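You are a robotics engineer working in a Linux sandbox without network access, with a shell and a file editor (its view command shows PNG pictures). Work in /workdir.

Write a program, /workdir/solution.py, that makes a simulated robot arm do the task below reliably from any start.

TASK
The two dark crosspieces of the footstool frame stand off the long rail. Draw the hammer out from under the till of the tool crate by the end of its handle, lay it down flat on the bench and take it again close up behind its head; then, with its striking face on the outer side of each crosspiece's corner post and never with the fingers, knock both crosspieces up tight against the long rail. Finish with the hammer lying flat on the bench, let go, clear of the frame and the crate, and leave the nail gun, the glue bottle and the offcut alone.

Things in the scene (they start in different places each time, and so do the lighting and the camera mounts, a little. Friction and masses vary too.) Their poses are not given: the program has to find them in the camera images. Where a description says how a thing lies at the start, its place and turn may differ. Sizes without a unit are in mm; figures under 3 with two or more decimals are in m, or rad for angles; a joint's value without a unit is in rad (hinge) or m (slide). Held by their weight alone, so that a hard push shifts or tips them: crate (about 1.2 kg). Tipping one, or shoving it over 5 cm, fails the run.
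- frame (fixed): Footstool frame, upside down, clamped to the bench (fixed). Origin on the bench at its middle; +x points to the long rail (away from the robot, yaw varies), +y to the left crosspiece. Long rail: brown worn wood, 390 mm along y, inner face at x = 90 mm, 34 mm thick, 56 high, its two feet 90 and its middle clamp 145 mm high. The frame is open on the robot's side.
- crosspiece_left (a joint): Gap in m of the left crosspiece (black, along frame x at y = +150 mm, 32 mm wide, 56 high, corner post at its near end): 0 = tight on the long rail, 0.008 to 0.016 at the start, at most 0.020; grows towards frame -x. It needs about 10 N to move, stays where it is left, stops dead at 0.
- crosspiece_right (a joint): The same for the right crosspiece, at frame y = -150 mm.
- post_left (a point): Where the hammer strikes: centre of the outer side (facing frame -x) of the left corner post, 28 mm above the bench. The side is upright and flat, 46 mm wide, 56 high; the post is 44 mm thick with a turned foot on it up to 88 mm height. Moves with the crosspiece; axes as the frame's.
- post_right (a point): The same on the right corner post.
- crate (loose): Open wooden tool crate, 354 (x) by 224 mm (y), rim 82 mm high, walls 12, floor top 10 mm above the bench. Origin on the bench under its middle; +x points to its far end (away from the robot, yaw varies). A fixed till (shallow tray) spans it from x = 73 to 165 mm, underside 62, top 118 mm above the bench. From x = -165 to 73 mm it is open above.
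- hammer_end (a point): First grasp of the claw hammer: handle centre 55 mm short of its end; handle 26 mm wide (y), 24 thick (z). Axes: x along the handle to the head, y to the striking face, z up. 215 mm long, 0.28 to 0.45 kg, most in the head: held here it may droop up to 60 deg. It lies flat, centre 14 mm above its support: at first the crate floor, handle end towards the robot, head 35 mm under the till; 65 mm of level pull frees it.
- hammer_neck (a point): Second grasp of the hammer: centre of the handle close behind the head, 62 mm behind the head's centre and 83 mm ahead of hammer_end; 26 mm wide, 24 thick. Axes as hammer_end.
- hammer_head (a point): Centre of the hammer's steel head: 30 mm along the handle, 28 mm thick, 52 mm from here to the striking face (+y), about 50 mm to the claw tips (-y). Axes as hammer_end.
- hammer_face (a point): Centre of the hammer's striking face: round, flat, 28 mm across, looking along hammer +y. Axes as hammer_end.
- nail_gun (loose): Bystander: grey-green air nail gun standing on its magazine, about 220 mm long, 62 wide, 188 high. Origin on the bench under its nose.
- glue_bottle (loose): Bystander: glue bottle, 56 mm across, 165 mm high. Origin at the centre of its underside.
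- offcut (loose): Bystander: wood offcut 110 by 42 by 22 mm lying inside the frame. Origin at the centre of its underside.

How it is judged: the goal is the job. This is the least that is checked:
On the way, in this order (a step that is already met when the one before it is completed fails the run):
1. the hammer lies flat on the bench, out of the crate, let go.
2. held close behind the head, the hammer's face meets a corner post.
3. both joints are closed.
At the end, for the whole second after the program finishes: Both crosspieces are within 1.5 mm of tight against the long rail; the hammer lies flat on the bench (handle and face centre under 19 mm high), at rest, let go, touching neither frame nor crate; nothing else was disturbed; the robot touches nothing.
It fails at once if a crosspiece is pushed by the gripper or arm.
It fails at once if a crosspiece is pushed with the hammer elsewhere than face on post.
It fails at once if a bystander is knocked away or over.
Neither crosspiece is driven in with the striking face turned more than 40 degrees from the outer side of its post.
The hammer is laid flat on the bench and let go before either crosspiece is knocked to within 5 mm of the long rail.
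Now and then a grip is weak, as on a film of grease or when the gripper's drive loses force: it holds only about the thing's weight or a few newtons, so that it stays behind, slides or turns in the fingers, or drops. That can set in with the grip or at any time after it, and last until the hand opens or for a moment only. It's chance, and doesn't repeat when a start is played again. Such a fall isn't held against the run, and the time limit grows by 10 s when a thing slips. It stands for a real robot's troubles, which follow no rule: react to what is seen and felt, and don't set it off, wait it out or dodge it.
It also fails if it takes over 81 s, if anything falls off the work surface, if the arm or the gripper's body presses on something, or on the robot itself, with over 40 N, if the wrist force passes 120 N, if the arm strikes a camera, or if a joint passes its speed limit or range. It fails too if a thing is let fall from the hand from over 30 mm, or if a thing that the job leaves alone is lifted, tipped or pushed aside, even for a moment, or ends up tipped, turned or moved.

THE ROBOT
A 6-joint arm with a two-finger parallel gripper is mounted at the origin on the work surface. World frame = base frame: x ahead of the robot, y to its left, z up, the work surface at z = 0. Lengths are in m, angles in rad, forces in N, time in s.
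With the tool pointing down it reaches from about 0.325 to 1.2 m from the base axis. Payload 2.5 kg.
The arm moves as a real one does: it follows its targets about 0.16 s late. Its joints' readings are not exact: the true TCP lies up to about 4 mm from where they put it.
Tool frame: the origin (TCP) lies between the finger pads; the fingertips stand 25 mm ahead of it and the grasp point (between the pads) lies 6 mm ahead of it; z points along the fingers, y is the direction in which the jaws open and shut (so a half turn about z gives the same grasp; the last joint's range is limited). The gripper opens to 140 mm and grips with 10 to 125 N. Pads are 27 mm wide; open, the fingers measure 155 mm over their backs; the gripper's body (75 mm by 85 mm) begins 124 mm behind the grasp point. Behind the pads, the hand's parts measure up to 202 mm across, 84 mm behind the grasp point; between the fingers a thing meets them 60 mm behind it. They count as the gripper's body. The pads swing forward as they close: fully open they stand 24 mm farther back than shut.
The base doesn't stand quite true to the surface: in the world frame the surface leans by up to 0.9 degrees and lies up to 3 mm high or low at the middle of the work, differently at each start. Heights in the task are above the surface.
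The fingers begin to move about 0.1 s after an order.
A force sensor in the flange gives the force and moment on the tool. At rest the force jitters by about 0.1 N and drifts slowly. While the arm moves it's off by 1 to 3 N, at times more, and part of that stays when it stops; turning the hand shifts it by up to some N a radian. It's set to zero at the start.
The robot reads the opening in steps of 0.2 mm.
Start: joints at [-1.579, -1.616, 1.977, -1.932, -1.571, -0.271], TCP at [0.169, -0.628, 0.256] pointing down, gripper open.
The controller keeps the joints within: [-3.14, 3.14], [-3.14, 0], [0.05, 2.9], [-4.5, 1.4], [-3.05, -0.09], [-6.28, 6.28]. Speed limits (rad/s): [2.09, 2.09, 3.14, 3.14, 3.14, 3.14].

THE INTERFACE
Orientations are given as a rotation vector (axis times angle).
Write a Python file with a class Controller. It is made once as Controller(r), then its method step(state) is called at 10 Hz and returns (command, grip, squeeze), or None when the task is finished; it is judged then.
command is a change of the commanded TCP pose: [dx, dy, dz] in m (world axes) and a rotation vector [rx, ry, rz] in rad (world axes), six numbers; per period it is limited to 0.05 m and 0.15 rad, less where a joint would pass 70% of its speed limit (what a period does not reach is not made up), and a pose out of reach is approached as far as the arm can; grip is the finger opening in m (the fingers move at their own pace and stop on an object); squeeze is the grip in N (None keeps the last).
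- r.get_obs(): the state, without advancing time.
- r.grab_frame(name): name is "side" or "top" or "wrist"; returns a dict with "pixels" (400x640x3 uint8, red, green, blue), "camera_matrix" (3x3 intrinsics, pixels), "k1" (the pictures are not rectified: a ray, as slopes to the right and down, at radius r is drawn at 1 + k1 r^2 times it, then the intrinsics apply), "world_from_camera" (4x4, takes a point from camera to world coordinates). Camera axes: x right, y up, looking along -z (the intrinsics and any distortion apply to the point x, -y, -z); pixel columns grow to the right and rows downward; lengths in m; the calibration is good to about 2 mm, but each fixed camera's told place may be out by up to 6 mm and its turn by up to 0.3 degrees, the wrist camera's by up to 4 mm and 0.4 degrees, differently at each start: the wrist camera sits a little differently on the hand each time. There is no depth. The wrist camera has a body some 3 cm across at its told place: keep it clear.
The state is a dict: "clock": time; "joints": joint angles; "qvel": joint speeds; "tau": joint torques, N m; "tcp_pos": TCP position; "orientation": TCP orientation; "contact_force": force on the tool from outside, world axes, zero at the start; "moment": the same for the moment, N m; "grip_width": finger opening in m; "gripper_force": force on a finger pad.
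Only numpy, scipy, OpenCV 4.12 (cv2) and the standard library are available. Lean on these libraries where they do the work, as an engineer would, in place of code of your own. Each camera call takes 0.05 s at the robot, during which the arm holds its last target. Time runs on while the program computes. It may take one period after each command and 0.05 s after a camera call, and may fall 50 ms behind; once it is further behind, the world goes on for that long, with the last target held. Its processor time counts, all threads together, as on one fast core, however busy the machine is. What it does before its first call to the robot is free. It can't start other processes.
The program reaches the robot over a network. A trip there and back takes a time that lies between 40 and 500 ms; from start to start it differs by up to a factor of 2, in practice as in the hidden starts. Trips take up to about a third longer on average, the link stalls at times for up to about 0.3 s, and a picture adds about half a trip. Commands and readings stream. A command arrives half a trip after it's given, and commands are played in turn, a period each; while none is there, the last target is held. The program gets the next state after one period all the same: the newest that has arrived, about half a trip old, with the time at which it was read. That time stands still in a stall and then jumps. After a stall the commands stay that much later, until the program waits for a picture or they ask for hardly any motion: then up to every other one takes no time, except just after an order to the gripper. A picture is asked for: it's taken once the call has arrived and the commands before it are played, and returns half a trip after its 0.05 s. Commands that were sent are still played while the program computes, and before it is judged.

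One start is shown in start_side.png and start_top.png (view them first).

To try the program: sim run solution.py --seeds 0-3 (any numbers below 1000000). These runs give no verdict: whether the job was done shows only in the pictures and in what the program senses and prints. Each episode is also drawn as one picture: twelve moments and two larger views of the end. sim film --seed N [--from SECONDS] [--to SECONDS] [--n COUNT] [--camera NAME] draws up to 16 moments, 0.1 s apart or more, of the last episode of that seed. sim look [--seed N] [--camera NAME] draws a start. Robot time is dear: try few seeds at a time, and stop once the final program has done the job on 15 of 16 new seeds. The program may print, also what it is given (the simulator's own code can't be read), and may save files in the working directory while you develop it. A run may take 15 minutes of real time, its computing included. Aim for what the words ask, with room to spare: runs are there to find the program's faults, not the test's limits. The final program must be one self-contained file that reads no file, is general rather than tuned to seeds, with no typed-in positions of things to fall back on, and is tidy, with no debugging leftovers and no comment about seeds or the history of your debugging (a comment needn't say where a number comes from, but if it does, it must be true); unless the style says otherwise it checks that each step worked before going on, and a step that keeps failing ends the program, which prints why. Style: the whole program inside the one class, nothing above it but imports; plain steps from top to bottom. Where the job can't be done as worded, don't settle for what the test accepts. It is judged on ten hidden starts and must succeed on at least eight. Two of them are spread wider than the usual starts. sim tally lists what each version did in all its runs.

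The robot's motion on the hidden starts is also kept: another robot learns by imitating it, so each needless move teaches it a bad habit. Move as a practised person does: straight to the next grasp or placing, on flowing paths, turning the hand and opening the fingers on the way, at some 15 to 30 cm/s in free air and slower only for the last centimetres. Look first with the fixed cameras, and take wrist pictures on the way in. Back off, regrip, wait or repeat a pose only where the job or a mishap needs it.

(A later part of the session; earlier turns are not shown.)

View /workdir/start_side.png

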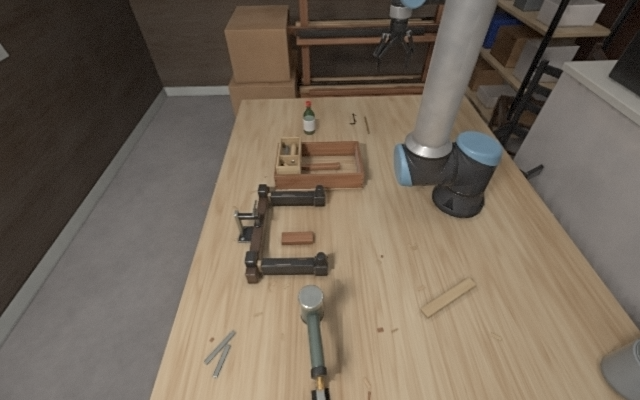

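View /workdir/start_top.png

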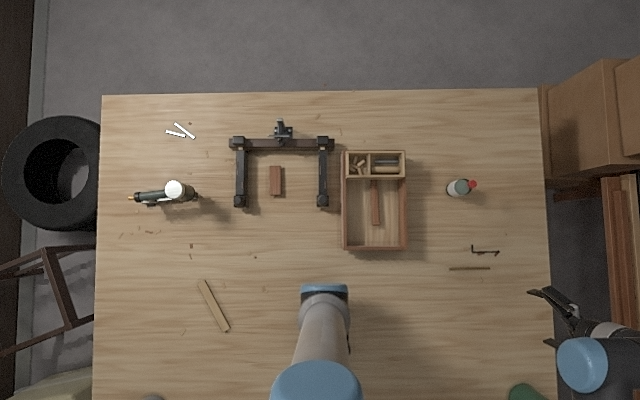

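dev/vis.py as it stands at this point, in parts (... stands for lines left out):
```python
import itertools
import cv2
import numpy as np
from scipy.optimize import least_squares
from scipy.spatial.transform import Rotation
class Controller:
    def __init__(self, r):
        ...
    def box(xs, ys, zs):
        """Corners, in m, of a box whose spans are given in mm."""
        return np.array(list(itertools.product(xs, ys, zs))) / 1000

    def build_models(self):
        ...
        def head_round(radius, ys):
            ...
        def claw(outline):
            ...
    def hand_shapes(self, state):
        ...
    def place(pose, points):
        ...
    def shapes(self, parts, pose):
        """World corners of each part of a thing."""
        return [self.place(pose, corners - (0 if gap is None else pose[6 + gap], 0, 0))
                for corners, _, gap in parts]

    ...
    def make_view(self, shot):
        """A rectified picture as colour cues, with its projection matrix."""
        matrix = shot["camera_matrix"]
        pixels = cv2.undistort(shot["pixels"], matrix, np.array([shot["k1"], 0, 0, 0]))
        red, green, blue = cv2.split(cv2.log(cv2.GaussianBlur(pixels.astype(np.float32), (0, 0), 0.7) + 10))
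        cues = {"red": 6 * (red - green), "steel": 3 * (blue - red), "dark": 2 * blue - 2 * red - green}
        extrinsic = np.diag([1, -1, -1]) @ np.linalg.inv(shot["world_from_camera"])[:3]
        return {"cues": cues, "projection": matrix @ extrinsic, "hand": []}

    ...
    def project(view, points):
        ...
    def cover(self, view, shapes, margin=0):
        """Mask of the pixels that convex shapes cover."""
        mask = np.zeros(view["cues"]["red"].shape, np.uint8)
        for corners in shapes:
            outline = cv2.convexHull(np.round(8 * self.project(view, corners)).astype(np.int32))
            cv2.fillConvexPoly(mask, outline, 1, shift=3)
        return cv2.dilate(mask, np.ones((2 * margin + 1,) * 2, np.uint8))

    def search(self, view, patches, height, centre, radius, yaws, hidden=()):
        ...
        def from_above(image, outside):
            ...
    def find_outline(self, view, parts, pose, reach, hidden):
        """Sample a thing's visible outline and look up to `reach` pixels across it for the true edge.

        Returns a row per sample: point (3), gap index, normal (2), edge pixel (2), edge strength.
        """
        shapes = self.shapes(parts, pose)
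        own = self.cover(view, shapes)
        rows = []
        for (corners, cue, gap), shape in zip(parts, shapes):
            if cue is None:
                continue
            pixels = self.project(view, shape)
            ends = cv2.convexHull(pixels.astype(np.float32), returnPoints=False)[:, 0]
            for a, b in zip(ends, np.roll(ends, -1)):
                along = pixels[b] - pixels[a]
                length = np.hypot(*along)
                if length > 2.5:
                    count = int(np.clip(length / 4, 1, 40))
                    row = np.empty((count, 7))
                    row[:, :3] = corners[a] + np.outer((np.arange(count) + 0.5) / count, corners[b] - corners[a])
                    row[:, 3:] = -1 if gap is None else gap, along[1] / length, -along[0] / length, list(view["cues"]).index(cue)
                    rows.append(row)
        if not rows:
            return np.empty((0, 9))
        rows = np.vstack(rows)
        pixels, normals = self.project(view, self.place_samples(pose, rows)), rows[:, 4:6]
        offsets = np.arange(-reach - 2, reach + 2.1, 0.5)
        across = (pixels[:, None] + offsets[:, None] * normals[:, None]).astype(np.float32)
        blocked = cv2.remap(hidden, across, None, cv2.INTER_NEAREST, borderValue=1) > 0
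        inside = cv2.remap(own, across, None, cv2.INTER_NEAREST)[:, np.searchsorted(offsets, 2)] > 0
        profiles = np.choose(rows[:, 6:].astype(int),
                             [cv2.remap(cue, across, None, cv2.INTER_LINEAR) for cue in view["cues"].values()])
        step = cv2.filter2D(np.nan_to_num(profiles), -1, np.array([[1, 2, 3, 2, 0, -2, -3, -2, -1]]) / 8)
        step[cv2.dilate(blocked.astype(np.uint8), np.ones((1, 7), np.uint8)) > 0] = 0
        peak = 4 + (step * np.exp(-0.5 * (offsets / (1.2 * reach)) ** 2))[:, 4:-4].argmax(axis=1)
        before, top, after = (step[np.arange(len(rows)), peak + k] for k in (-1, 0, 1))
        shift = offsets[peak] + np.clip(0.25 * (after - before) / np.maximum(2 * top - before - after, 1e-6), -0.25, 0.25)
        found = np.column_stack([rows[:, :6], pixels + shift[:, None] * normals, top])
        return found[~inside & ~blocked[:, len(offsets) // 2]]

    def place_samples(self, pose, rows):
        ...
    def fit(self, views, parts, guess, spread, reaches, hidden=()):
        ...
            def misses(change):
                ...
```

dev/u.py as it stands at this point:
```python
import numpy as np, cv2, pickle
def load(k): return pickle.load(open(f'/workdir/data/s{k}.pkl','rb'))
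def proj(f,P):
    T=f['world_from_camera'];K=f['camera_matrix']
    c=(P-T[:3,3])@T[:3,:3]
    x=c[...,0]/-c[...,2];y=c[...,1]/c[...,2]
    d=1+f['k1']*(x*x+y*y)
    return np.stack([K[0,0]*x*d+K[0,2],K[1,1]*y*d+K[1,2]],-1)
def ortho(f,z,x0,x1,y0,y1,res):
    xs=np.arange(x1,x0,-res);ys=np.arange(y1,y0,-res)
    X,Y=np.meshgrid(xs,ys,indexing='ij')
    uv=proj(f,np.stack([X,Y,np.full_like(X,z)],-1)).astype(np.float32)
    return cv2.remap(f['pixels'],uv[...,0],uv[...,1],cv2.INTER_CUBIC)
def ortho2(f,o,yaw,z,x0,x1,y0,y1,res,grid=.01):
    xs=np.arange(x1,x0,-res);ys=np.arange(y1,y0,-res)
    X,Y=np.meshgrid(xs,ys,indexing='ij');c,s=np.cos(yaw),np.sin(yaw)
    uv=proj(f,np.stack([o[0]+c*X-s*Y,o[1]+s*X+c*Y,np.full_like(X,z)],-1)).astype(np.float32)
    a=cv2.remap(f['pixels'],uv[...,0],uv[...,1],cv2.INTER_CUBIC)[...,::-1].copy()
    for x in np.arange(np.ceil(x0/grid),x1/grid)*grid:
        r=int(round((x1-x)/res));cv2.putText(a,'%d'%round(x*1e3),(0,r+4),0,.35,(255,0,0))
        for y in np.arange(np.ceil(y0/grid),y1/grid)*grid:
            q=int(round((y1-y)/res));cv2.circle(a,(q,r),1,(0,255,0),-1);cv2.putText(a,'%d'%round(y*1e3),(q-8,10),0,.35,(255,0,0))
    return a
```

```bash
cd /workdir; cat > solution.py <<'E'
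import itertools

import cv2
import numpy as np
from scipy.ndimage import map_coordinates, uniform_filter1d
from scipy.optimize import least_squares
from scipy.spatial.transform import Rotation


class Controller:
    """Fetches the hammer from the crate, regrips it on the bench and knocks both crosspieces tight.

    The job is a generator that yields one command per period. The hand always points down, so its
    pose is x, y, z, yaw. A thing's pose is x, y, z, yaw, pitch, roll (the frame adds its two gaps).
    The hammer's origin is the centre of its head.
    """

    END, NECK = -0.145, -0.062  # the two grasps, along the hammer's x
    FACE = 0.052                # striking face, along the hammer's y
    LYING = 0.014               # height of the lying hammer's centre over its support
    OVER_HANDLE = 0.0175        # TCP over the handle's centre: the fingertips stay off the support
    POST_X = -0.114             # outer side of a tight corner post, along the frame's x
    POST_YS = (0.15, -0.15)
    STANDOFF = 0.025            # face to post at the start of a blow
    OPENING = 0.06
    SQUEEZE = 125
    NEAREST_REACH = 0.332
    TRIES = 5
    UP = np.array([0, 0, 1.0, 0])

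    class Mishap(Exception):
        """A step went wrong in a way that setting the hammer down and taking it again can mend."""

    class Stuck(Exception):
        """The job cannot go on."""

    def __init__(self, r):
        cv2.setNumThreads(1)
        self.robot = r
        self.build_models()
        self.script = self.job()
        self.state = None
        self.fresh = True            # whether the state is newer than the one before
        self.hand = None             # commanded hand pose
        self.velocity = np.zeros(4)  # commanded change of the hand pose in the last period
        self.opening, self.squeeze = self.OPENING, self.SQUEEZE
        self.held = None             # the hammer's pose in the hand, while it is held
        self.grasp = None            # where along the handle it is held
        self.lever_moments = []
        self.sensor_bias = None
        self.tight = [False, False]

    def step(self, state):
        self.fresh = self.state is None or state["clock"] > self.state["clock"]
        self.state = state
        try:
            return next(self.script, None)
        except self.Stuck as why:
            print("Stopped:", why)
            return None

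    # ------------------------------------------------------------------ the job

    def job(self):
        self.survey()
        yield from self.insist("fetch the hammer", self.fetch_hammer)
        yield from self.insist("knock the crosspieces tight", self.knock_crosspieces)
        yield from self.insist("put the hammer away", self.put_hammer_away)
        print("Done: both crosspieces are tight and the hammer lies on the bench.")

    def insist(self, aim, action):
        """Do a step; after a mishap, set the hammer down, find it and do the step again."""
        for attempt in range(self.TRIES):
            try:
                yield from action(attempt)
                return
            except self.Mishap as mishap:
                print(f"{self.state['clock']:.1f} s, trying to {aim}: {mishap}")
                yield from self.recover()
        raise self.Stuck(f"could not {aim} in {self.TRIES} tries")

    def survey(self):
        """Find the frame, the crate and the hammer's handle with the fixed cameras."""
        turn = Rotation.from_rotvec(self.state["orientation"])
        self.hand = self.tool_pose(turn.as_matrix(), self.state["tcp_pos"])
        self.start_yaw = self.hand[3]
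        tool = np.eye(4)
        tool[:3, :3], tool[:3, 3] = turn.as_matrix(), self.state["tcp_pos"]
        self.camera_from_tool = np.linalg.inv(self.robot.grab_frame("wrist")["world_from_camera"]) @ tool
        top, side = self.picture("top"), self.picture("side")

        ahead, yaws = (0.62, 0), np.radians(np.arange(-48, 49, 4))
        x, y, yaw, _ = self.search(top, self.frame_pattern, 0.05, ahead, 0.5, yaws, cell=0.006)
        self.frame, quality = self.fit([top, side], self.frame_parts, [x, y, 0, yaw, 0, 0, 0.012, 0.012],
                                       [0.02, 0.02, 0.003, 0.05, 0.002, 0.002, 0.003, 0.003], (5, 3, 2))
        if quality < 0.35:
            raise self.Stuck("the frame is not to be seen")
        x, y, yaw, _ = self.search(top, self.crate_pattern, 0.07, ahead, 0.5, yaws, self.frame_shapes(), cell=0.006)
        self.crate, quality = self.fit([top, side], self.crate_parts, [x, y, 0, yaw, 0, 0],
                                       [0.02, 0.02, 0.003, 0.05, 0.002, 0.002], (5, 3, 2), self.frame_shapes())
        if quality < 0.35:
            raise self.Stuck("the crate is not to be seen")

        under_till = self.place(self.crate, [0.108, 0, 0.01 + self.LYING])
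        x, y, yaw, score = self.search(top, self.hammer_pattern, under_till[2], under_till, 0.05,
                                       self.crate[3] + np.radians(np.arange(-18, 19, 3)), self.crate_shapes())
        if score < 0.05:
            raise self.Stuck("no hammer handle is to be seen in the crate")
        self.hammer = np.array([x, y, under_till[2], yaw, 0, 0])
        self.top_view = top

    def fetch_hammer(self, attempt):
        """Take the hammer by its end, draw it out, lift it over the rim and lay it before the frame."""
        if self.lies_on_bench():
            return
        above = self.grasp_pose(self.END) + 0.14 * self.UP
        yield from self.take(self.END, [above + 0.05 * self.UP, above])
        yield from self.draw_from_under_till()

        yield from self.glide([self.carry_pose(self.hand)], end_speed=0.12)
        view = yield from self.look()
        self.see_hammer_in_hand(view)
        if self.lowest_point() - self.hand[2] + self.carry_pose(self.hand)[2] > 0 and self.held[4] > 0.15:
            if attempt == 0:
                raise self.Mishap("the hammer turned in the fingers")
            yield from self.glide([self.carry_pose(self.hand)], end_speed=0.12)

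        spot = self.free_spot(self.post(1))
        yield from self.glide(self.swing_to(spot), end_speed=0.12)
        view = yield from self.look()
        self.see_hammer_in_hand(view)
        self.see_frame(view, 0.008)
        yield from self.lay_down(self.free_spot(spot))

    def knock_crosspieces(self, attempt):
        """Take the hammer behind its head and knock the right, then the left crosspiece tight."""
        yield from self.take_by_neck()
        for side in (1, 0):
            if not self.tight[side]:
                yield from self.knock(side)

    def put_hammer_away(self, attempt):
        """Lay the hammer down clear of everything, rise and see that it lies well."""
        if self.held is None:
            if self.lies_on_bench() and self.clearance(self.hammer) > 0.008:
                return
            yield from self.take_by_neck()
            yield from self.travel_before_posts(self.hand_for(self.free_spot(self.hammer)) + 0.014 * self.UP)
        yield from self.lay_down(self.free_spot(self.hammer_in_world()))
        yield from self.glide([self.hand + 0.1 * self.UP])
        view = yield from self.look()
        self.see_lying_hammer(view)
        if not self.lies_on_bench() or self.clearance(self.hammer) < 0.008:
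            raise self.Mishap("the hammer does not lie flat and clear")

    # ------------------------------------------------------------------ handling the hammer

    def take(self, grasp, way_in):
        """Come in along `way_in`, look at the hammer, and close the fingers on its handle at `grasp`."""
        self.opening, self.squeeze = self.OPENING, self.SQUEEZE
        yield from self.glide(way_in, end_speed=0.1, blend=0.06)
        view = yield from self.look()
        if self.in_crate(self.hammer):
            self.see_crate(view)
            yield from self.coast()
        self.see_lying_hammer(view)

        target = self.grasp_pose(grasp)
        over = target + min(0.05, 0.6 * (self.hand[2] - target[2])) * self.UP
        yield from self.glide([over, target], speed=0.2)
        yield from self.settle()
        if np.linalg.norm(self.state["tcp_pos"] - target[:3]) > 0.005:
            raise self.Mishap("the hand did not reach the handle")
        self.learn_sensor_bias()

        self.opening = 0
        for _ in range(12):
            yield from self.hold()
            if self.state["gripper_force"] > 0.7 * self.squeeze:
                break
        self.grasp, self.lever_moments = grasp, []
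        self.held = self.relative(self.hammer, self.hand)
        self.held[[1, 3]] = 0
        self.feel_grip()

    def take_by_neck(self):
        target = self.grasp_pose(self.NECK)
        if self.hand[2] < target[2] + 0.03:
            way_in = [0.35 * self.hand + 0.65 * target + 0.03 * self.UP]
        else:
            way_in = [target + 0.14 * self.UP, target + 0.09 * self.UP]
        yield from self.take(self.NECK, way_in)

    def draw_from_under_till(self):
        """Pull level until the head is as far from the till as the handle's end is from the near wall."""
        def room():
            in_crate = self.relative(self.hammer_in_world(), self.crate)
            xs = np.vstack(self.shapes(self.hammer_parts, in_crate))[:, 0]
            return 0.073 - xs.max(), xs.min() + 0.165

        to_till, to_wall = room()
        if to_till > 0.008:
            return
        pull = min((to_wall - to_till) / 2 + 0.002, 0.02 - to_till)
        back = np.array([-np.cos(self.crate[3]), -np.sin(self.crate[3]), 0, 0])
        start = self.hand + 0.004 * self.UP
        yield from self.glide([start + 0.01 * back, start + pull * back], speed=0.15, blend=0.01)
        yield from self.hold()
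        view = yield from self.look()
        self.see_hammer_in_hand(view)
        if room()[0] < 0.003:
            raise self.Mishap("the hammer stayed behind under the till")

    def carry_pose(self, hand):
        """The hand pose over `hand` at which the held hammer passes over the rim and the posts."""
        height = self.crate[2] + 0.115 + self.hand[2] - self.lowest_point()
        return np.array([hand[0], hand[1], max(height, self.crate[2] + 0.14), hand[3]])

    def swing_to(self, spot):
        """Waypoints that turn the hammer about its head first, so that the head keeps off the frame."""
        goal = self.carry_pose(self.hand_for(spot))
        head, way = self.hammer_in_world(), []
        for share in np.linspace(0, 1, 9)[1:]:
            yaw = self.hand[3] + (goal[3] - self.hand[3]) * min(1, 1.3 * share)
            xy = head[:2] + (spot[:2] - head[:2]) * [min(1, 1.6 * share), share ** 1.5]
            way.append(self.carry_pose(self.hand_for([*xy, 0, yaw + self.held[3]])))
        return [*way, goal - 0.02 * self.UP]

    def lay_down(self, spot, guarded=True):
        """Lower the hammer until it is felt to lie at `spot`, and let go."""
        droop = self.held[4]
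        if droop > 0.1:
            yield from self.flatten(spot)
        else:
            lowest = self.hand[2] - self.lowest_point() + spot[2] - self.LYING
            target = np.array([*self.hand_for(spot)[:2], lowest + 0.005, self.hand_for(spot)[3]])
            over = target + 0.5 * max(self.hand[2] - target[2], 0) * self.UP
            yield from self.glide([over, target], speed=0.2, end_speed=0.015, guarded=guarded)
        yield from self.touch_down()
        self.hammer = self.hammer_in_world()
        self.hammer[2], self.hammer[4] = spot[2], 0
        yield from self.let_go()

    def flatten(self, spot):
        """Stand the drooping head on `spot`, then ease the grip and swing the handle down about it."""
        lever, droop = -self.grasp, self.held[4]
        target = self.hand_for(spot) + 0.004 * self.UP
        yield from self.glide([[target[0], target[1], max(self.hand[2], target[2]), target[3]], target],
                              speed=0.15, guarded=False)
        self.squeeze = 15
        pivot = self.place(self.held, [self.grasp, 0, 0])
        arc = []
        for pitch in np.linspace(droop, 0, 8)[1:]:
            self.held[:3] = pivot + lever * np.array([np.cos(pitch), 0, -np.sin(pitch)])
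            self.held[4] = pitch
            arc.append(self.hand_for(spot) + 0.006 * self.UP)
        yield from self.glide(arc, speed=0.1, end_speed=0.015, blend=0.01, guarded=False, stop_force=12)

    def touch_down(self):
        """Creep down until the support takes the hammer's weight."""
        floor = self.hand[2] - 0.014
        while self.hand[2] > floor and self.load()[0][2] < 2:
            yield from self.send(self.hand - 0.001 * self.fresh * self.UP)

    def let_go(self):
        self.held, self.opening = None, self.OPENING
        pressing = self.load()[0][2] > 2
        yield from self.send(self.hand + 0.003 * pressing * self.UP)
        for _ in range(10):
            yield from self.hold()
            if self.state["grip_width"] > 0.036:
                return
        raise self.Stuck("the fingers do not open")

    def recover(self):
        """Stop, set down what is still held, rise and find the hammer."""
        last_seen = self.hammer if self.held is None else self.hammer_in_world()
        yield from self.send(self.hand - self.velocity)
        yield from self.settle()
        yield from self.send(self.measured_hand())
        if self.held is not None and self.state["grip_width"] > 0.012:
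            view = yield from self.look()
            try:
                self.see_hammer_in_hand(view)
            except self.Mishap as mishap:
                print(mishap)
            spot = self.hammer_in_world()
            spot[2] = self.support(spot) + self.LYING
            yield from self.lay_down(spot, guarded=False)
            last_seen = self.hammer
        else:
            yield from self.let_go()
        yield from self.find_hammer(last_seen)

    def find_hammer(self, last_seen):
        """Look for the hammer from above, wherever and however it has come to lie."""
        top = self.hand.copy()
        top[2] = self.frame[2] + 0.22
        yield from self.glide([top], guarded=False)
        yield from self.settle()
        self.see_crate(view := self.picture("wrist"))
        views = [view, self.picture("side")]
        hidden = self.crate_shapes() + self.frame_shapes()
        best = 0
        for camera in (view, self.picture("top")):
            x, y, yaw, _ = self.search(camera, self.hammer_pattern, self.frame[2] + 0.025, last_seen, 0.3,
                                       np.radians(np.arange(0, 360, 6)), hidden, cell=0.005)
            for roll in (0, np.pi):
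                guess = [x, y, self.support([x, y]) + self.LYING, yaw, 0, roll]
                pose, quality = self.fit(views, self.hammer_parts, guess, [0.01, 0.01, 0.005, 0.1, 0.02, 0.02],
                                         (10, 4, 2), hidden)
                if quality > best:
                    self.hammer, best = pose, quality
            if best > 0.5:
                return
        raise self.Stuck("the hammer is not to be found")

    # ------------------------------------------------------------------ knocking

    def post(self, side):
        """Centre of the outer side of a corner post."""
        return self.place(self.frame, [self.POST_X - self.frame[6 + side], self.POST_YS[side], 0.028])

    def striking_yaw(self):
        """The hammer's yaw at which its face looks along the frame's x."""
        return self.frame[3] - np.pi / 2 * np.sign(np.cos(self.held[5]))

    def blow_pose(self, side, depth):
        """The hand pose that puts the face `depth` beyond where the post's outer side now is."""
        forward = np.array([np.cos(self.frame[3]), np.sin(self.frame[3]), 0])
        return self.hand_for([*(self.post(side) + (depth - self.FACE) * forward), self.striking_yaw()])

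    def travel_before_posts(self, goal, end_speed=0.0):
        """Carry the hammer to `goal`: low if it is already in front of the posts, else over everything."""
        shares = np.linspace(0, 1, 12)[:, None]
        along = [self.hammer_in_world(hand) for hand in self.hand + shares * (goal - self.hand)]
        room = [self.clearance(pose) for pose in along]
        if min(room) > min(0.012, room[0] - 0.002, room[-1] - 0.002):
            way = [np.array([*self.hand[:2], max(self.hand[2], goal[2]), self.hand[3]]), goal]
        else:
            way = [self.carry_pose(self.hand), self.carry_pose(goal), goal]
        yield from self.glide(way, end_speed=end_speed)

    def knock(self, side):
        """Strike a post until the hammer is felt to stop dead."""
        ready = self.blow_pose(side, -self.STANDOFF - 0.005)
        way = ready - self.hand
        short = way * [1, 1, 0, 0] * min(1, 0.03 / np.linalg.norm(way[:2]))
        yield from self.travel_before_posts(ready - short, end_speed=0.1)
        for blow in range(4):
            view = yield from self.look()
            self.see_hammer_in_hand(view)
            if abs(self.held[4]) > 0.2 or abs(self.held[3]) > 0.15 or abs(self.grasp - self.NECK) > 0.02:
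                raise self.Mishap("the hammer has shifted in the fingers")
            if self.see_frame(view, 0.004) < 0.4:
                raise self.Mishap("the post is not where it should be")
            ready = self.blow_pose(side, -self.STANDOFF)
            yield from self.glide([ready], speed=0.15, end_speed=0.03)

            gap = np.clip(self.frame[6 + side], 0.008, 0.016) if blow == 0 else 0.003
            forward = np.array([np.cos(self.frame[3]), np.sin(self.frame[3]), 0])
            unloaded = self.load()[0]
            stroke = self.blow_pose(side, gap + 0.006) - ready
            for share in (0.3, 0.75, 1):
                yield from self.send(ready + share * stroke)
            yield from self.settle()
            resistance = (unloaded - self.load()[0]) @ forward
            self.tight[side] = resistance > 20
            self.frame[6 + side] = 0 if self.tight[side] else max(self.frame[6 + side] - gap, 0)
            yield from self.glide([ready], speed=0.2, end_speed=0.08 * self.tight[side], guarded=False)
            if self.tight[side]:
                return
            self.feel_grip()
        raise self.Mishap("the crosspiece does not come up tight")

    # ------------------------------------------------------------------ where things are

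    @staticmethod
    def place(pose, points):
        """World positions of points given in a thing's own frame."""
        return Rotation.from_euler("ZYX", pose[3:6]).apply(points) + pose[:3]

    @staticmethod
    def relative(pose, base):
        """A pose as seen from an upright base pose."""
        offset = Rotation.from_euler("z", -base[3]).apply(pose[:3] - base[:3])
        return np.array([*offset, (pose[3] - base[3] + np.pi) % (2 * np.pi) - np.pi, *pose[4:6]])

    @staticmethod
    def tool_pose(axes, position):
        return np.array([*position, np.arctan2(axes[1, 0], axes[0, 0])])

    def near_yaw(self, yaw):
        """The same direction as `yaw`, the short way round from the hand's."""
        return self.hand[3] + (yaw - self.hand[3] + np.pi) % (2 * np.pi) - np.pi

    def measured_hand(self):
        pose = self.tool_pose(Rotation.from_rotvec(self.state["orientation"]).as_matrix(), self.state["tcp_pos"])
        return np.array([*pose[:3], self.near_yaw(pose[3])])

    def grasp_pose(self, grasp):
        point = self.place(self.hammer, [grasp, 0, 0])
        return np.array([*point, self.near_yaw(self.hammer[3])]) + self.OVER_HANDLE * self.UP

    def hammer_in_world(self, hand=None):
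        hand = self.hand if hand is None else hand
        position = hand[:3] + Rotation.from_euler("z", hand[3]).apply(self.held[:3])
        return np.array([*position, hand[3] + self.held[3], *self.held[4:]])

    def hand_for(self, hammer):
        """The hand pose that gives the held hammer a position and yaw."""
        yaw = self.near_yaw(hammer[3] - self.held[3])
        return np.array([*(hammer[:3] - Rotation.from_euler("z", yaw).apply(self.held[:3])), yaw])

    def lowest_point(self):
        return self.place(self.hammer_in_world(), [[0, 0, 0], [-0.2, 0, 0]])[:, 2].min() - self.LYING

    def in_crate(self, pose):
        x, y = self.relative(np.array([*pose[:2], 0, 0, 0, 0]), self.crate)[:2]
        return abs(x) < 0.177 and abs(y) < 0.112

    def support(self, pose):
        """Height of what lies under a place."""
        return self.crate[2] + 0.01 if self.in_crate(pose) else self.frame[2]

    def lies_on_bench(self):
        heights = self.place(self.hammer, [[0, 0, 0], [-0.2, 0, 0]])[:, 2] - self.frame[2]
        return not self.in_crate(self.hammer) and heights.max() < self.LYING + 0.015

    def clearance(self, pose):
        """Distance on the bench from the hammer at `pose` to the nearest other thing."""
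        cells = (self.place(pose, self.hammer_rim)[:, :2] - self.map_corner) / self.map_cell
        return map_coordinates(self.free_map(), cells.T[::-1], order=1).min()

    map_corner, map_cell, map_size = np.array([0.1, -0.8]), 0.004, (230, 400)
    _map = None

    def free_map(self):
        """Distance from each cell of the bench to the frame, the crate or anything that is not wood."""
        if self._map is None:
            plane = [[self.map_cell, 0, self.map_corner[0]], [0, self.map_cell, self.map_corner[1]], [0, 0, 0], [0, 0, 1]]
            grey = cv2.warpPerspective(self.top_view["cues"]["steel"], self.top_view["projection"] @ plane,
                                       self.map_size, flags=cv2.INTER_LINEAR | cv2.WARP_INVERSE_MAP)
            known = self.cover(self.top_view, self.frame_shapes() + self.crate_shapes(), 4)
            known = cv2.warpPerspective(known, self.top_view["projection"] @ plane,
                                        self.map_size, flags=cv2.INTER_NEAREST | cv2.WARP_INVERSE_MAP)
            taken = ((grey > np.median(grey) + 0.5) & (known == 0)).astype(np.uint8)
            taken = cv2.morphologyEx(taken, cv2.MORPH_OPEN, np.ones((3, 3), np.uint8))
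            for corners in self.frame_shapes() + self.crate_shapes():
                cells = np.round((corners[:, :2] - self.map_corner) / self.map_cell).astype(np.int32)
                cv2.fillConvexPoly(taken, cv2.convexHull(cells), 1)
            self._map = self.map_cell * cv2.distanceTransform(1 - taken, cv2.DIST_L2, 5)
        return self._map

    def free_spot(self, near):
        """A lying pose for the hammer in front of the posts, turned to strike, as close to `near` as is clear."""
        front = self.POST_X - max(self.frame[6:]) - self.STANDOFF - 0.005 - self.FACE
        best, least = None, np.inf
        for back, y in itertools.product((0, 0.025, 0.05), np.arange(-0.2, 0.25, 0.02)):
            spot = np.array([*self.place(self.frame, [front - back, y, self.LYING]), self.striking_yaw(), 0, self.held[5]])
            reach = np.linalg.norm(self.place(spot, [[self.END, 0, 0], [self.NECK, 0, 0]])[:, :2], axis=1).min()
            cost = (np.linalg.norm(spot[:2] - near[:2]) + 20 * max(0.03 - self.clearance(spot), 0)
                    + 20 * max(self.NEAREST_REACH + 0.01 - reach, 0))
            if cost < least:
                best, least = spot, cost
        return best

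    # ------------------------------------------------------------------ moving and feeling

    def send(self, hand):
        """One period's command."""
        self.velocity, self.hand = hand - self.hand, np.array(hand)
        yield [*self.velocity[:3], 0, 0, self.velocity[3]], self.opening, self.squeeze

    def hold(self):
        yield from self.send(self.hand)

    def coast(self):
        """Keep moving for a period, which leaves time to compute."""
        yield from self.send(self.hand + 0.7 * self.velocity)

    def glide(self, waypoints, speed=0.28, end_speed=0.0, blend=0.04, guarded=True, stop_force=None):
        """Move through waypoints with rounded corners, speeding up and slowing down evenly."""
        metric, acceleration = np.array([1, 1, 1, 0.2]), 0.6

        def lengths(points):
            return np.r_[0, np.cumsum(np.linalg.norm(np.diff(points, axis=0) * metric, axis=1) + 1e-9)]

        def resample(points, marks, at):
            return np.column_stack([np.interp(at, marks, column) for column in points.T])

        corners = np.vstack([self.hand, *waypoints])
        marks = lengths(corners)
        path = resample(corners, marks, np.linspace(0, marks[-1], int(marks[-1] / 0.001) + 3))
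        half = min(int(blend / 0.002), len(path) - 1)
        padded = np.pad(path, ((half, half), (0, 0)), "reflect", reflect_type="odd")
        path = uniform_filter1d(padded, 2 * half + 1, axis=0)[half:-half]
        path[:, :2] *= np.maximum(1, self.NEAREST_REACH / np.linalg.norm(path[:, :2], axis=1, keepdims=True))
        marks = lengths(path)
        middles = (marks[1:] + marks[:-1]) / 2
        start_speed = 10 * np.linalg.norm(self.velocity * metric)
        squared = np.minimum(start_speed ** 2 + 2 * acceleration * middles,
                             end_speed ** 2 + 2 * acceleration * (marks[-1] - middles))
        times = np.r_[0, np.cumsum(np.diff(marks) / np.minimum(np.sqrt(squared), speed))]
        for pose in resample(path, times, np.linspace(0, times[-1], int(np.ceil(10 * times[-1])) + 1)[1:]):
            yield from self.send(pose)
            force = np.linalg.norm(self.load()[0])
            if stop_force and force > stop_force:
                return
            if guarded and self.sensor_bias is not None and force > 45:
                raise self.Mishap("the hand ran into something")
            if guarded and self.held is not None:
                self.feel_grip()

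    def settle(self):
        """Hold the target until the arm has come to it, or to rest against something."""
        resting = 0
        for count in range(15):
            before = self.state["tcp_pos"]
            yield from self.hold()
            if np.linalg.norm(self.state["tcp_pos"] - self.hand[:3]) < 0.0015:
                return
            if self.fresh:
                resting = resting + 1 if np.linalg.norm(self.state["tcp_pos"] - before) < 0.001 else 0
            if resting >= 1 and count >= 3:
                return

    def turn_since_start(self):
        """The sensor's bias turns with the hand; this complex factor gives its change since the zeroing."""
        return np.exp(1j * (self.measured_hand()[3] - self.start_yaw)) - 1

    def learn_sensor_bias(self):
        """Note the level parts of the force and moment bias, with the hand empty, turned and at rest."""
        if self.sensor_bias is None:
            turn = self.turn_since_start()
            readings = np.array([complex(*self.state[name][:2]) for name in ("contact_force", "moment")])
            self.sensor_bias = readings * turn.conjugate() / max(abs(turn) ** 2, 0.1)

    def load(self):
        """Force and moment on the tool, without the sensor's bias."""
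        bias = np.zeros(2) if self.sensor_bias is None else self.sensor_bias * self.turn_since_start()
        return [self.state[name] - (b.real, b.imag, 0) for name, b in zip(("contact_force", "moment"), bias)]

    def feel_grip(self):
        """Raise a mishap if the fingers have lost the handle or their force, or the head has sunk."""
        if not 0.012 < self.state["grip_width"] < 0.034:
            raise self.Mishap("the handle is not between the fingers")
        if self.state["gripper_force"] < 0.4 * self.squeeze:
            raise self.Mishap("the grip is weak")
        if self.grasp < -0.11 and self.fresh and self.state["tcp_pos"][2] > self.crate[2] + 0.06:
            yaw = self.measured_hand()[3]
            self.lever_moments.append(self.load()[1] @ [-np.sin(yaw), np.cos(yaw), 0])
            if len(self.lever_moments) >= 3 and max(self.lever_moments[-3:]) < 0.13:
                raise self.Mishap("the weight of the hammer's head is gone")

    # ------------------------------------------------------------------ seeing things

    def look(self):
        """Take a wrist picture on the move."""
        view = self.picture("wrist")
        yield from self.coast()
        return view

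    def see_crate(self, view):
        pose, quality = self.fit([view], self.crate_parts, self.crate, [0.008, 0.008, 0.006, 0.02, 0.002, 0.002],
                                 (14, 5, 2), self.frame_shapes())
        if quality > 0.4:
            if self.in_crate(self.hammer):
                self.hammer[:3] += pose[:3] - self.crate[:3]
            self.crate, self._map = pose, None

    def see_frame(self, view, doubt):
        hammer = self.shapes(self.hammer_parts, self.hammer_in_world(view["hand_pose"]))
        pose, quality = self.fit([view], self.frame_parts, self.frame,
                                 [doubt, doubt, doubt / 2, doubt, 0.001, 0.001, 0.004, 0.004], (14, 5, 2),
                                 hammer + self.crate_shapes())
        if quality > 0.4:
            self.frame, self._map = pose, None
        return quality

    def see_lying_hammer(self, view):
        hidden = self.crate_shapes() + self.frame_shapes()
        guess = self.hammer.copy()
        if abs(guess[4]) < 0.1:
            guess[0], guess[1], guess[3], _ = self.search(view, self.hammer_pattern, guess[2], guess, 0.03,
                                                          guess[3] + np.radians(np.arange(-9, 10, 3)), hidden)
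        height_doubt = 0.001 if self.in_crate(guess) else 0.004
        pose, quality = self.fit([view], self.hammer_parts, guess, [0.01, 0.01, height_doubt, 0.05, 0.003, 0.003],
                                 (12, 4, 2), hidden)
        if quality < 0.4:
            raise self.Mishap("the hammer is not where it should be")
        self.hammer = pose

    def see_hammer_in_hand(self, view):
        """Measure how the hammer sits in the fingers; it may have slid or turned between the pads."""
        hand, hidden = view["hand_pose"], self.crate_shapes()
        expected = self.hammer_in_world(hand)
        pivot = self.place(expected, [self.grasp, 0, 0])

        def attempt(grasp, pitch, reaches):
            parts = [(corners - (grasp, 0, 0), cue, gap) for corners, cue, gap in self.hammer_parts]
            pose, quality = self.fit([view], parts, [*pivot, expected[3], pitch, expected[5]],
                                     [0.005, 0.005, 0.002, 0.03, 0.1, 0.01], reaches, hidden, need="steel")
            return quality, np.array([*self.place(pose, [-grasp, 0, 0]), *pose[3:]])

        quality, pose = attempt(self.grasp, expected[4], (10, 4, 2))
        if quality < 0.55:
            others = itertools.product(self.grasp + np.array([0, -0.02, 0.02, -0.04]), np.radians([0, 15, 30, 45, 60]))
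            grasp, pitch = max(others, key=lambda other: attempt(*other, (8,))[0])
            quality, pose = attempt(grasp, pitch, (10, 4, 2))
            if quality < 0.45:
                raise self.Mishap("the hammer is not seen in the hand")
        self.held = self.relative(pose, hand)
        self.grasp = -(self.held[0] * np.cos(self.held[4]) - (self.held[2] + self.OVER_HANDLE) * np.sin(self.held[4]))

    # ------------------------------------------------------------------ shapes

    @staticmethod
    def box(xs, ys, zs):
        """Corners, in m, of a box whose spans are given in mm."""
        return np.array(list(itertools.product(xs, ys, zs))) / 1000

    def build_models(self):
        """Parts are convex: (corners, colour cue of their outline, index of the gap they move with).

        Patterns are flat patches seen from above: (colour cue, x span, y span, weight), in mm.
        """
        box = self.box
        ring = [(np.cos(a), np.sin(a)) for a in np.arange(12) * np.pi / 6]

        def turned(radius, ys):
            return np.array([(radius * c, y, radius * s) for c, s in ring for y in ys]) / 1000

        def claw(outline):
            return np.array([(x, y, z) for x, y in outline for z in (-10, 10)]) / 1000

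        self.hammer_parts = [
            (box((-192, -52), (-12, 12), (-10, 10)), "red", None),
            (box((-200, -192), (-13.5, 13.5), (-11, 11)), "red", None),
            (box((-52, -15), (-10, 10), (-9, 9)), "red", None),
            (box((-14.5, 14.5), (-14, 14), (-13, 13)), "steel", None),
            (turned(11, (14, 29)), "steel", None),
            (turned(14, (29, 52)), "steel", None),
            (claw([(9, -14), (-4, -14), (-6, -32), (5, -35)]), "steel", None),
            (claw([(1, -35), (-6, -32), (-17, -48), (-11, -52)]), "steel", None)]
        self.hammer_rim = np.vstack([box(range(-200, 0, 20), (-14, 14), (0,)), box((-15, 15), range(-52, 53, 26), (0,))])
        self.hammer_pattern = [("red", (-225, -25), (-32, 32), -0.5), ("red", (-200, -15), (-12, 12), 1),
                               ("steel", (-14, 14), (-48, 48), 1)]

        self.crate_parts = [
            (box((-177, 177), (100, 112), (10, 82)), "red", None),
            (box((-177, 177), (-112, -100), (10, 82)), "red", None),
            (box((-177, -165), (-112, 112), (10, 82)), "red", None),
            (box((165, 177), (-112, 112), (10, 82)), None, None),
            (box((73, 165), (-100, 100), (62, 118)), None, None)]
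        self.crate_pattern = [("red", (-200, 200), (-135, 135), -0.6), ("red", (-177, 177), (-112, 112), 1),
                              ("red", (-160, 165), (-95, 95), -0.2), ("red", (73, 165), (-100, 100), 0.2),
                              ("red", (-100, 73), (-35, 35), 0)]

        self.frame_parts = [(box((90, 124), (-195, 195), (0, 56)), "dark", None),
                            (box((85, 185), (-45, 45), (0, 145)), None, None)]
        outer = 1000 * self.POST_X
        for gap, y in enumerate(1000 * np.array(self.POST_YS)):
            foot = [(outer + 22 + r * c, y + r * s, z) for c, s in ring for r, z in ((20, 56), (15, 88))]
            self.frame_parts += [
                (box((86, 128), (y - 22, y + 22), (56, 90)), "dark", None),
                (box((outer + 44, 76), (y - 16, y + 16), (0, 56)), "dark", gap),
                (box((76, 110), (y - 16, y + 16), (0, 56)), None, gap),
                (box((outer, outer + 44), (y - 23, y + 23), (0, 56)), "dark", gap),
                (np.array(foot) / 1000, "dark", gap)]
        self.frame_pattern = [("dark", (-165, 150), (-215, 215), -0.25), ("dark", (90, 124), (-195, 195), 1),
                              ("dark", (-126, 90), (132, 168), 1), ("dark", (-126, 90), (-168, -132), 1)]

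    def shapes(self, parts, pose):
        """World corners of each part of a thing."""
        turn = Rotation.from_euler("ZYX", pose[3:6]).as_matrix()
        return [(corners - (0 if gap is None else pose[6 + gap], 0, 0)) @ turn.T + pose[:3]
                for corners, _, gap in parts]

    def frame_shapes(self):
        return self.shapes(self.frame_parts, self.frame)

    def crate_shapes(self):
        return self.shapes(self.crate_parts, self.crate)

    def gripper_shapes(self, tool):
        """World corners of the gripper's body, pads and links."""
        box, half = self.box, 500 * self.state["grip_width"]
        pieces = [box((-38, 38), (-45, 45), (-160, -150))]
        for side in (1, -1):
            pad = box((-14, 14), (half, half + 8), (-55, 25))
            inner = [box((-19, 19), (half, half + 12), (-52,)), box((-20, 20), (5, 18), (-145,))]
            outer = [box((-14, 14), (half + 8, half + 29), (-60,)), box((-14, 14), (45, 63), (-145,))]
            pieces += [piece * (1, side, 1) for piece in (pad, np.vstack(inner), np.vstack(outer))]
        return [piece @ tool[:3, :3].T + tool[:3, 3] for piece in pieces]

    # ------------------------------------------------------------------ pictures

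    def picture(self, name):
        """A rectified picture as colour cues, with its projection matrix."""
        shot = self.robot.grab_frame(name)
        matrix = shot["camera_matrix"]
        pixels = cv2.undistort(shot["pixels"], matrix, np.array([shot["k1"], 0, 0, 0]))
        red, green, blue = cv2.split(cv2.log(cv2.GaussianBlur(pixels.astype(np.float32), (0, 0), 0.7) + 10))
        view = {"cues": {"red": 6 * (red - green), "steel": 3 * (blue - red), "dark": 2 * blue - 2 * red - green},
                "projection": matrix @ np.diag([1, -1, -1]) @ np.linalg.inv(shot["world_from_camera"])[:3]}
        view["blind"] = (pixels.max(axis=2) == 0).astype(np.uint8)
        if name == "wrist":
            tool = shot["world_from_camera"] @ self.camera_from_tool
            view["hand_pose"] = self.tool_pose(tool, tool[:3, 3])
            view["blind"] |= self.cover(view, self.gripper_shapes(tool), 6)
        return view

    @staticmethod
    def project(view, points):
        seen = points @ view["projection"][:, :3].T + view["projection"][:, 3]
        return seen[:, :2] / np.maximum(seen[:, 2:], 0.01)

    def cover(self, view, shapes, margin=0):
        """Mask of the pixels that convex shapes cover."""
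        mask = np.zeros(view["cues"]["red"].shape, np.uint8)
        for corners in shapes:
            outline = cv2.convexHull(np.round(8 * self.project(view, corners)).astype(np.int32))
            cv2.fillConvexPoly(mask, outline, 1, shift=3)
        return cv2.dilate(mask, np.ones((2 * margin + 1,) * 2, np.uint8))

    def search(self, view, pattern, height, centre, radius, yaws, hidden=(), cell=0.004):
        """Best match of a pattern in the view as seen from straight above. Returns x, y, yaw and a score."""
        outlines = [self.box(xs, ys, (0,))[[0, 1, 3, 2]] for _, xs, ys, _ in pattern]
        half = int(max(np.linalg.norm(outline, axis=1).max() for outline in outlines) / cell) + 1
        size = 2 * (half + int(radius / cell)) + 1
        corner = np.asarray(centre[:2]) - cell * (size // 2)
        warp = view["projection"] @ [[cell, 0, corner[0]], [0, cell, corner[1]], [0, 0, height], [0, 0, 1]]

        def from_above(image):
            return cv2.warpPerspective(image, warp, (size, size), flags=cv2.INTER_LINEAR | cv2.WARP_INVERSE_MAP)

        shown = from_above(1 - (self.cover(view, hidden, 2) | view["blind"])) > 0
        best = (*centre[:2], yaws[0], -np.inf)
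        if not shown.any():
            return best
        wood = shown & (from_above(view["cues"]["steel"]) < -0.45)
        maps = {}
        for cue in {patch[0] for patch in pattern}:
            flat = from_above(view["cues"][cue])
            maps[cue] = (np.clip(flat - np.median(flat[wood if wood.any() else shown]), 0, 1) - 0.2) * shown
        for yaw in yaws:
            turn = Rotation.from_euler("z", yaw).as_matrix()[:2]
            templates = {cue: np.zeros((2 * half + 1,) * 2, np.float32) for cue in maps}
            for (cue, _, _, weight), outline in zip(pattern, outlines):
                cells = np.round(8 * (outline @ turn.T / cell + half)).astype(np.int32)
                cv2.fillConvexPoly(templates[cue], cells, weight, shift=3)
            match = sum(cv2.matchTemplate(maps[cue], templates[cue], cv2.TM_CCORR) for cue in maps)
            _, score, _, at = cv2.minMaxLoc(match / sum(t[t > 0].sum() for t in templates.values()))
            if score > best[3]:
                best = (*(corner + cell * (np.array(at) + half)), yaw, score)
        return best

    def find_outline(self, view, parts, pose, reach, hidden):
        """Sample a thing's visible outline and look up to `reach` pixels across it for the true edge.

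        Returns a row per sample: point (3), gap index, cue index, normal (2), edge pixel (2), edge strength.
        """
        shapes, rows = self.shapes(parts, pose), [np.empty((0, 7))]
        for (corners, cue, gap), shape in zip(parts, shapes):
            if cue is None:
                continue
            pixels = self.project(view, shape)
            ends = cv2.convexHull(pixels.astype(np.float32), returnPoints=False)[:, 0]
            for a, b in zip(ends, np.roll(ends, -1)):
                along = pixels[b] - pixels[a]
                length = np.hypot(*along)
                if length > 2.5:
                    count = int(min(max(length / 4, 1), 40))
                    row = np.empty((count, 7))
                    row[:, :3] = corners[a] + np.outer((np.arange(count) + 0.5) / count, corners[b] - corners[a])
                    row[:, 3:5] = -1 if gap is None else gap, list(view["cues"]).index(cue)
                    row[:, 5:] = along[1] / length, -along[0] / length
                    rows.append(row)
        rows = np.vstack(rows)
        if not len(rows):
            return np.empty((0, 10))
        pixels, normals = self.project(view, self.place_samples(pose, rows)), rows[:, 5:]
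        offsets = np.arange(-reach - 2, reach + 2.1, 0.5)
        across = (pixels[:, None] + offsets[:, None] * normals[:, None]).astype(np.float32)
        blocked = cv2.remap(hidden, across, None, cv2.INTER_NEAREST, borderValue=1)
        inner = cv2.remap(self.cover(view, shapes), across, None, cv2.INTER_NEAREST)[:, np.searchsorted(offsets, 2)]
        profiles = np.choose(rows[:, 4:5].astype(int),
                             [cv2.remap(cue, across, None, cv2.INTER_LINEAR) for cue in view["cues"].values()])
        step = cv2.filter2D(profiles, -1, np.array([[1, 2, 3, 2, 0, -2, -3, -2, -1]]) / 8)
        step[cv2.dilate(blocked, np.ones((1, 7), np.uint8)) > 0] = 0
        peak = 4 + (step * np.exp(-0.5 * (offsets / (1.2 * reach)) ** 2))[:, 4:-4].argmax(axis=1)
        before, top, after = (step[np.arange(len(rows)), peak + k] for k in (-1, 0, 1))
        fraction = np.clip(0.25 * (after - before) / np.maximum(2 * top - before - after, 1e-6), -0.25, 0.25)
        found = np.column_stack([rows, pixels + (offsets[peak] + fraction)[:, None] * normals, top])
        return found[(inner == 0) & (blocked[:, len(offsets) // 2] == 0)]

    def place_samples(self, pose, rows):
        points = rows[:, :3].copy()
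        points[:, 0] -= np.append(pose[6:], 0)[rows[:, 3].astype(int)]
        return self.place(pose, points)

    def fit(self, views, parts, guess, doubt, reaches, hidden=(), need=None):
        """Fit a thing's outline to the pictures, given a guess of its pose and the doubt in each figure.

        Returns the pose and the share of the visible outline that lies on a clear edge.
        With `need`, the outline with that colour cue has to show as well as the whole does.
        """
        guess, doubt = np.array(guess, float), np.array(doubt, float)
        masks = [self.cover(view, hidden, 1) | view["blind"] for view in views]
        change = np.zeros(len(guess))

        def misses(change):
            pose = guess + doubt * change
            return np.concatenate([
                ((self.project(view, self.place_samples(pose, rows)) - rows[:, 7:9]) * rows[:, 5:7]).sum(axis=1)
                for view, rows in zip(views, samples) if len(rows)])

        for reach in reaches:
            samples = [self.find_outline(view, parts, guess + doubt * change, reach, mask)
                       for view, mask in zip(views, masks)]
            cue, strength = np.vstack(samples)[:, [4, 9]].T
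            if len(strength) < 15:
                return guess, 0.0
            weight, soft = 0.4 * np.clip(strength / 0.4 - 0.25, 0, 1), 0.35 * reach
            change = least_squares(lambda c: np.r_[weight * soft * np.arcsinh(misses(c) / soft), c], change,
                                   max_nfev=5, ftol=0.01, x_scale="jac").x
        good = (np.abs(misses(change)) < 1.5) & (strength > 0.2)
        quality = good.mean()
        if need:
            needed = good[cue == list(views[0]["cues"]).index(need)]
            quality = min(quality, needed.sum() / max(len(needed), 20))
        return guess + doubt * change, quality
E
cat > dev/tail.py <<'E'

import pickle, time, hashlib, os
_Base = Controller
class _Robot:
    def __init__(s, r, c): s.r, s.c = r, c
    def grab_frame(s, n):
        f = s.r.grab_frame(n); s.c.shots.append((n, s.c.state['clock'], f, dict(s.c.state))); return f
class Controller(_Base):
    def __init__(s, r):
        s.shots, s.log, s.fits, s.raw = [], [], [], r
        super().__init__(_Robot(r, s))
    def picture(s, n):
        v = super().picture(n); v['id'] = len(s.shots) - 1; return v
    def find_outline(s, view, *a):
        r = super().find_outline(view, *a); s.last[view['id']] = r; return r
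    def fit(s, views, parts, guess, doubt, reaches, *a, **k):
        s.last = {}; t = time.process_time()
        q, g = super().fit(views, parts, guess, doubt, reaches, *a, **k)
        name = {8: 'hammer', 5: 'crate', 12: 'frame'}[len(parts)] + ('*' if k.get('need') else '')
        f = lambda q: np.array2string(np.r_[q[:3] * 1e3, np.degrees(q[3:6]), q[6:] * 1e3], precision=1, suppress_small=True, max_line_width=200)
        if len(reaches) > 1:
            s.fits.append((name, [(v['id'], s.last[v['id']], s.project(v, s.place_samples(q, s.last[v['id']])) if len(s.last[v['id']]) else None) for v in views], q, g))
            if VERBOSE: print('%.1f %s q=%.2f n=%d' % (s.state['clock'], name, g, sum(map(len, s.last.values()))), f(q), 'd', f(q - np.array(guess)), '%.0fms' % (1e3 * (time.process_time() - t)))
        return q, g
    def step(s, st):
        try:
            c = super().step(st)
        except Exception:
            import traceback; print(traceback.format_exc()); c = None
        if c is not None: c = fault(s, c)
        s.log.append(dict(st, cmd=None if s.hand is None else s.hand.copy(), load=s.load() if s.hand is not None else None, held=None if s.held is None else s.held.copy(), tight=list(s.tight), lm=s.lever_moments[-1:], opening=s.opening))
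        if c is None:
            for n in ('side', 'top', 'wrist'): s.robot.grab_frame(n)
            h = hashlib.md5(s.shots[1][2]['world_from_camera'].tobytes()).hexdigest()[:6]
            pickle.dump((s.log, s.shots, s.fits), open('/workdir/data/r_%s.pkl' % h, 'wb')); print('saved', h)
        return c
    def touch_down(s):
        z = s.hand[2]; yield from super().touch_down()
        print('touch after %.1f mm creep, actual %.1f; held' % (1e3 * (z - s.hand[2]), 1e3 * (z - s.state['tcp_pos'][2])), np.round(s.held[:3] * 1e3, 1), np.round(np.degrees(s.held[3:]), 1))
    def settle(s):
        yield from super().settle()
        if s.held is not None: print('%.1f settled load' % s.state['clock'], np.round(s.load()[0], 1), 'gaps', np.round(s.frame[6:] * 1e3, 1))
VERBOSE = True
def fault(s, c): return c
E
cat > dev/run.sh <<'E'
#!/bin/bash
# usage: run.sh seeds [extra python file]
cd /workdir; cat solution.py dev/tail.py $2 > dev/dbg.py; sim run dev/dbg.py --seeds $1 | tee /tmp/out.txt
python3 - <<'P'
import re,os
for s,h in re.findall(r'seed (\d+):(?:(?!\nseed ).)*?saved (\w+)',open('/tmp/out.txt').read(),re.S): os.rename(f'/workdir/data/r_{h}.pkl',f'/workdir/data/run{s}.pkl')
P
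E
cat > dev/show.py <<'E'
import sys,pickle,cv2,numpy as np
log,shots,fits=pickle.load(open(f'/workdir/data/run{sys.argv[1]}.pkl','rb'))
ims=[cv2.undistort(f['pixels'],f['camera_matrix'],np.array([f['k1'],0,0,0]))[...,::-1].copy() for n,t,f,st in shots]
for name,vs,q,g in fits:
    for i,rows,px in vs:
        if px is None: continue
        for p,r in zip(px,rows): cv2.circle(ims[i],tuple(p.round().astype(int)),1,(0,255,0) if r[9]>.2 and np.linalg.norm(p-r[7:9])<2 else (0,0,255),-1)
for im,s in zip(ims,shots): cv2.putText(im,'%s %.1f'%s[:2],(5,20),0,.7,(0,255,255),2)
ims=ims[1:] if len(sys.argv)<3 else ims[int(sys.argv[2]):int(sys.argv[3])]
ims+=[ims[0]*0]*(-len(ims)%3)
cv2.imwrite('/workdir/pics/m.png',np.vstack([np.hstack(ims[i:i+3]) for i in range(0,len(ims),3)]))
E
cat > dev/plog.py <<'E'
import sys,pickle,numpy as np
np.set_printoptions(precision=2,suppress=True,linewidth=200)
log,shots,fits=pickle.load(open(f'/workdir/data/run{sys.argv[1]}.pkl','rb'))
a,b=map(float,sys.argv[2:4]);p=None
for l in log:
    v=0 if p is None else np.linalg.norm(l['tcp_pos']-p['tcp_pos'])/max(l['clock']-p['clock'],1e-3);p=l
    if a<=l['clock']<=b: print('%.2f'%l['clock'],(l['cmd'][:3]*1e3).round(),(l['tcp_pos']*1e3).round(1),'v%.2f'%v,l['load'][0].round(1),np.array(l['lm']),'%.1f %.0f'%(l['grip_width']*1e3,l['gripper_force']))
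E
chmod +x dev/run.sh
cat > dev/off.py <<'E'
import sys,time,pickle;sys.path.insert(0,'/workdir')
import numpy as np,cv2
from solution import Controller
np.set_printoptions(precision=1,suppress=True,linewidth=200)
def fmt(q): return np.r_[q[:3]*1e3,np.degrees(q[3:6]),q[6:]*1e3]
class Rb:
    def __init__(s,d): s.d=d
    def grab_frame(s,n): return s.d[n]
def boot(k):
    d=pickle.load(open(f'/workdir/data/s{k}.pkl','rb'));C=Controller(Rb(d));C.state=d['st'];C.survey();return C
if __name__=='__main__':
  G=[]
  for k in range(20):
    t=time.process_time();C=boot(k);t=time.process_time()-t
    C.held=np.array([.062,0,-.0175,0,0,0]);G.append(C.frame[6:])
    cl=[C.clearance(C.hammer_in_world(C.blow_pose(s,-.025))) for s in (0,1)]
    print(k,fmt(C.frame),fmt(C.crate),fmt(C.relative(C.hammer,C.crate))[[0,1,3]],np.array(cl)*1e3,fmt(C.relative(C.free_spot(C.post(1)),C.frame))[:2],'%.2f'%t)
  print(np.mean(G)*1e3,np.std(G)*1e3)
E
python3 dev/off.py
```

```text
0 [629.  202.2  -1.   11.1  -0.    0.   12.1  12.4] [ 589.1 -183.6   -3.    18.5   -0.     0. ] [96.6 16.5 -6. ] [23.6 23.1] [-208.4 -180. ] 0.42
1 [599.9 157.5  -0.2  16.9  -0.    0.   11.9  11.4] [ 451.2 -278.9    1.3   -7.8    0.     0. ] [96.7 -5.6  3. ] [23.9 23.5] [-207.9 -180. ] 0.42
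2 [682.4 188.1  -1.9   3.8  -0.   -0.   10.9  12.1] [ 511.9 -189.8   -3.2    0.9   -0.     0. ] [96.1  4.2 -6. ] [24.2 23.5] [-208.1 -180. ] 0.40
3 [619.8 164.9  -2.9  11.8  -0.   -0.   11.9  11.8] [ 506.2 -236.9   -2.3   -0.1    0.     0. ] [104. -12.   0.] [23.2 23.7] [-207.9 -160. ] 0.41
4 [682.5 184.8  -1.6  -3.3  -0.    0.   11.3  11.5] [ 579.8 -195.4   -0.3    6.3    0.     0. ] [100.5   4.9   0. ] [23.9 23.4] [-207.5 -180. ] 0.43
5 [658.2 168.9  -1.5   5.4  -0.   -0.   11.7  11.6] [ 487.5 -331.8   -0.9   -8.9   -0.     0. ] [89.1 17.3 -3. ] [23.2 23.1] [-207.7 -100. ] 0.33
6 [623.6  35.9  -1.4   0.2   0.   -0.   12.   11.9] [ 567.8 -330.5   -0.4   -0.5   -0.     0. ] [ 88.2 -20.2   3. ] [23.9 26.7] [-208. -140.] 0.27
7 [683.9 229.5  -1.8   6.9  -0.   -0.   10.6  11.6] [ 492.  -232.5   -2.    -0.1   -0.     0. ] [96.  4.  0.] [24.5 25.3] [-207.6 -140. ] 0.27
8 [601.2  86.   -0.1   1.8  -0.   -0.   11.5  11.7] [ 525.3 -387.     2.3  -15.     0.     0. ] [88.4 11.3  0. ] [25.6 24.1] [-207.7 -120. ] 0.27
9 [638.6 209.5  -2.8   8.   -0.    0.   11.8  12. ] [ 556.9 -243.9   -3.7    7.2   -0.     0. ] [99.6 -3.  -6. ] [21.9 24.3] [-208. -140.] 0.40
10 [639.8  36.   -1.2 -11.2  -0.   -0.   11.9  11.7] [ 491.  -357.2   -1.1    3.4   -0.     0. ] [85.  17.4  0. ] [21.7 24. ] [-207.9 -140. ] 0.39
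11 [597.6 218.1  -1.2   4.2   0.    0.   11.6  11.8] [ 515.4 -283.8   -0.3   -3.1    0.     0. ] [99.6  7.6  0. ] [24.8 22.8] [-207.8 -180. ] 0.30
12 [577.4 231.   -0.6   0.2  -0.   -0.   10.9  12. ] [ 493.5 -379.5    2.7  -12.2    0.     0. ] [105.5  11.7   0. ] [24.9 25.2] [-208. -140.] 0.28
13 [719.7 130.5   0.1  -2.9   0.   -0.   12.   12.2] [ 563.7 -220.     0.5   -2.5    0.     0. ] [111.3  16.2   3. ] [24.2 23.8] [-208.2 -120. ] 0.29
14 [624.8 166.2   0.   17.6  -0.   -0.   11.2  11.3] [ 506.  -209.7    0.     9.9   -0.     0. ] [85.7 12.  -3. ] [22.5 22.4] [-207.3 -100. ] 0.25
15 [653.9  86.2  -1.5 -14.    0.   -0.   11.9  11.6] [ 517.6 -256.8   -1.7   -9.    -0.     0. ] [98.2 10.6  3. ] [23.2 23.8] [-207.9 -180. ] 0.25
16 [589.7 200.1  -2.    6.5  -0.   -0.   11.3  11.3] [ 475.4 -256.9    0.8    8.5   -0.     0. ] [85.4 11.4  3. ] [22.4 24.4] [-207.3 -180. ] 0.28
17 [678.2  67.9   1.4   5.1   0.    0.   12.   11.7] [ 458.8 -304.7    0.6    3.2    0.     0. ] [99.6 -7.5  3. ] [22.9 23.8] [-208. -180.] 0.26
18 [622.1 208.   -2.5   6.7  -0.   -0.   12.2  11.3] [ 567.4 -192.5   -1.6    4.7   -0.     0. ] [99.4 -7.3  6. ] [23.5 23.5] [-208.2 -180. ] 0.28
19 [599.6 202.3   0.6  -3.6  -0.    0.   11.9  11.4] [ 561.2 -194.4    0.2   12.9   -0.     0. ] [96.  19.2  0. ] [22.5 24.9] [-207.9 -160. ] 0.32
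11.679058358140194 0.37662117688717545
```

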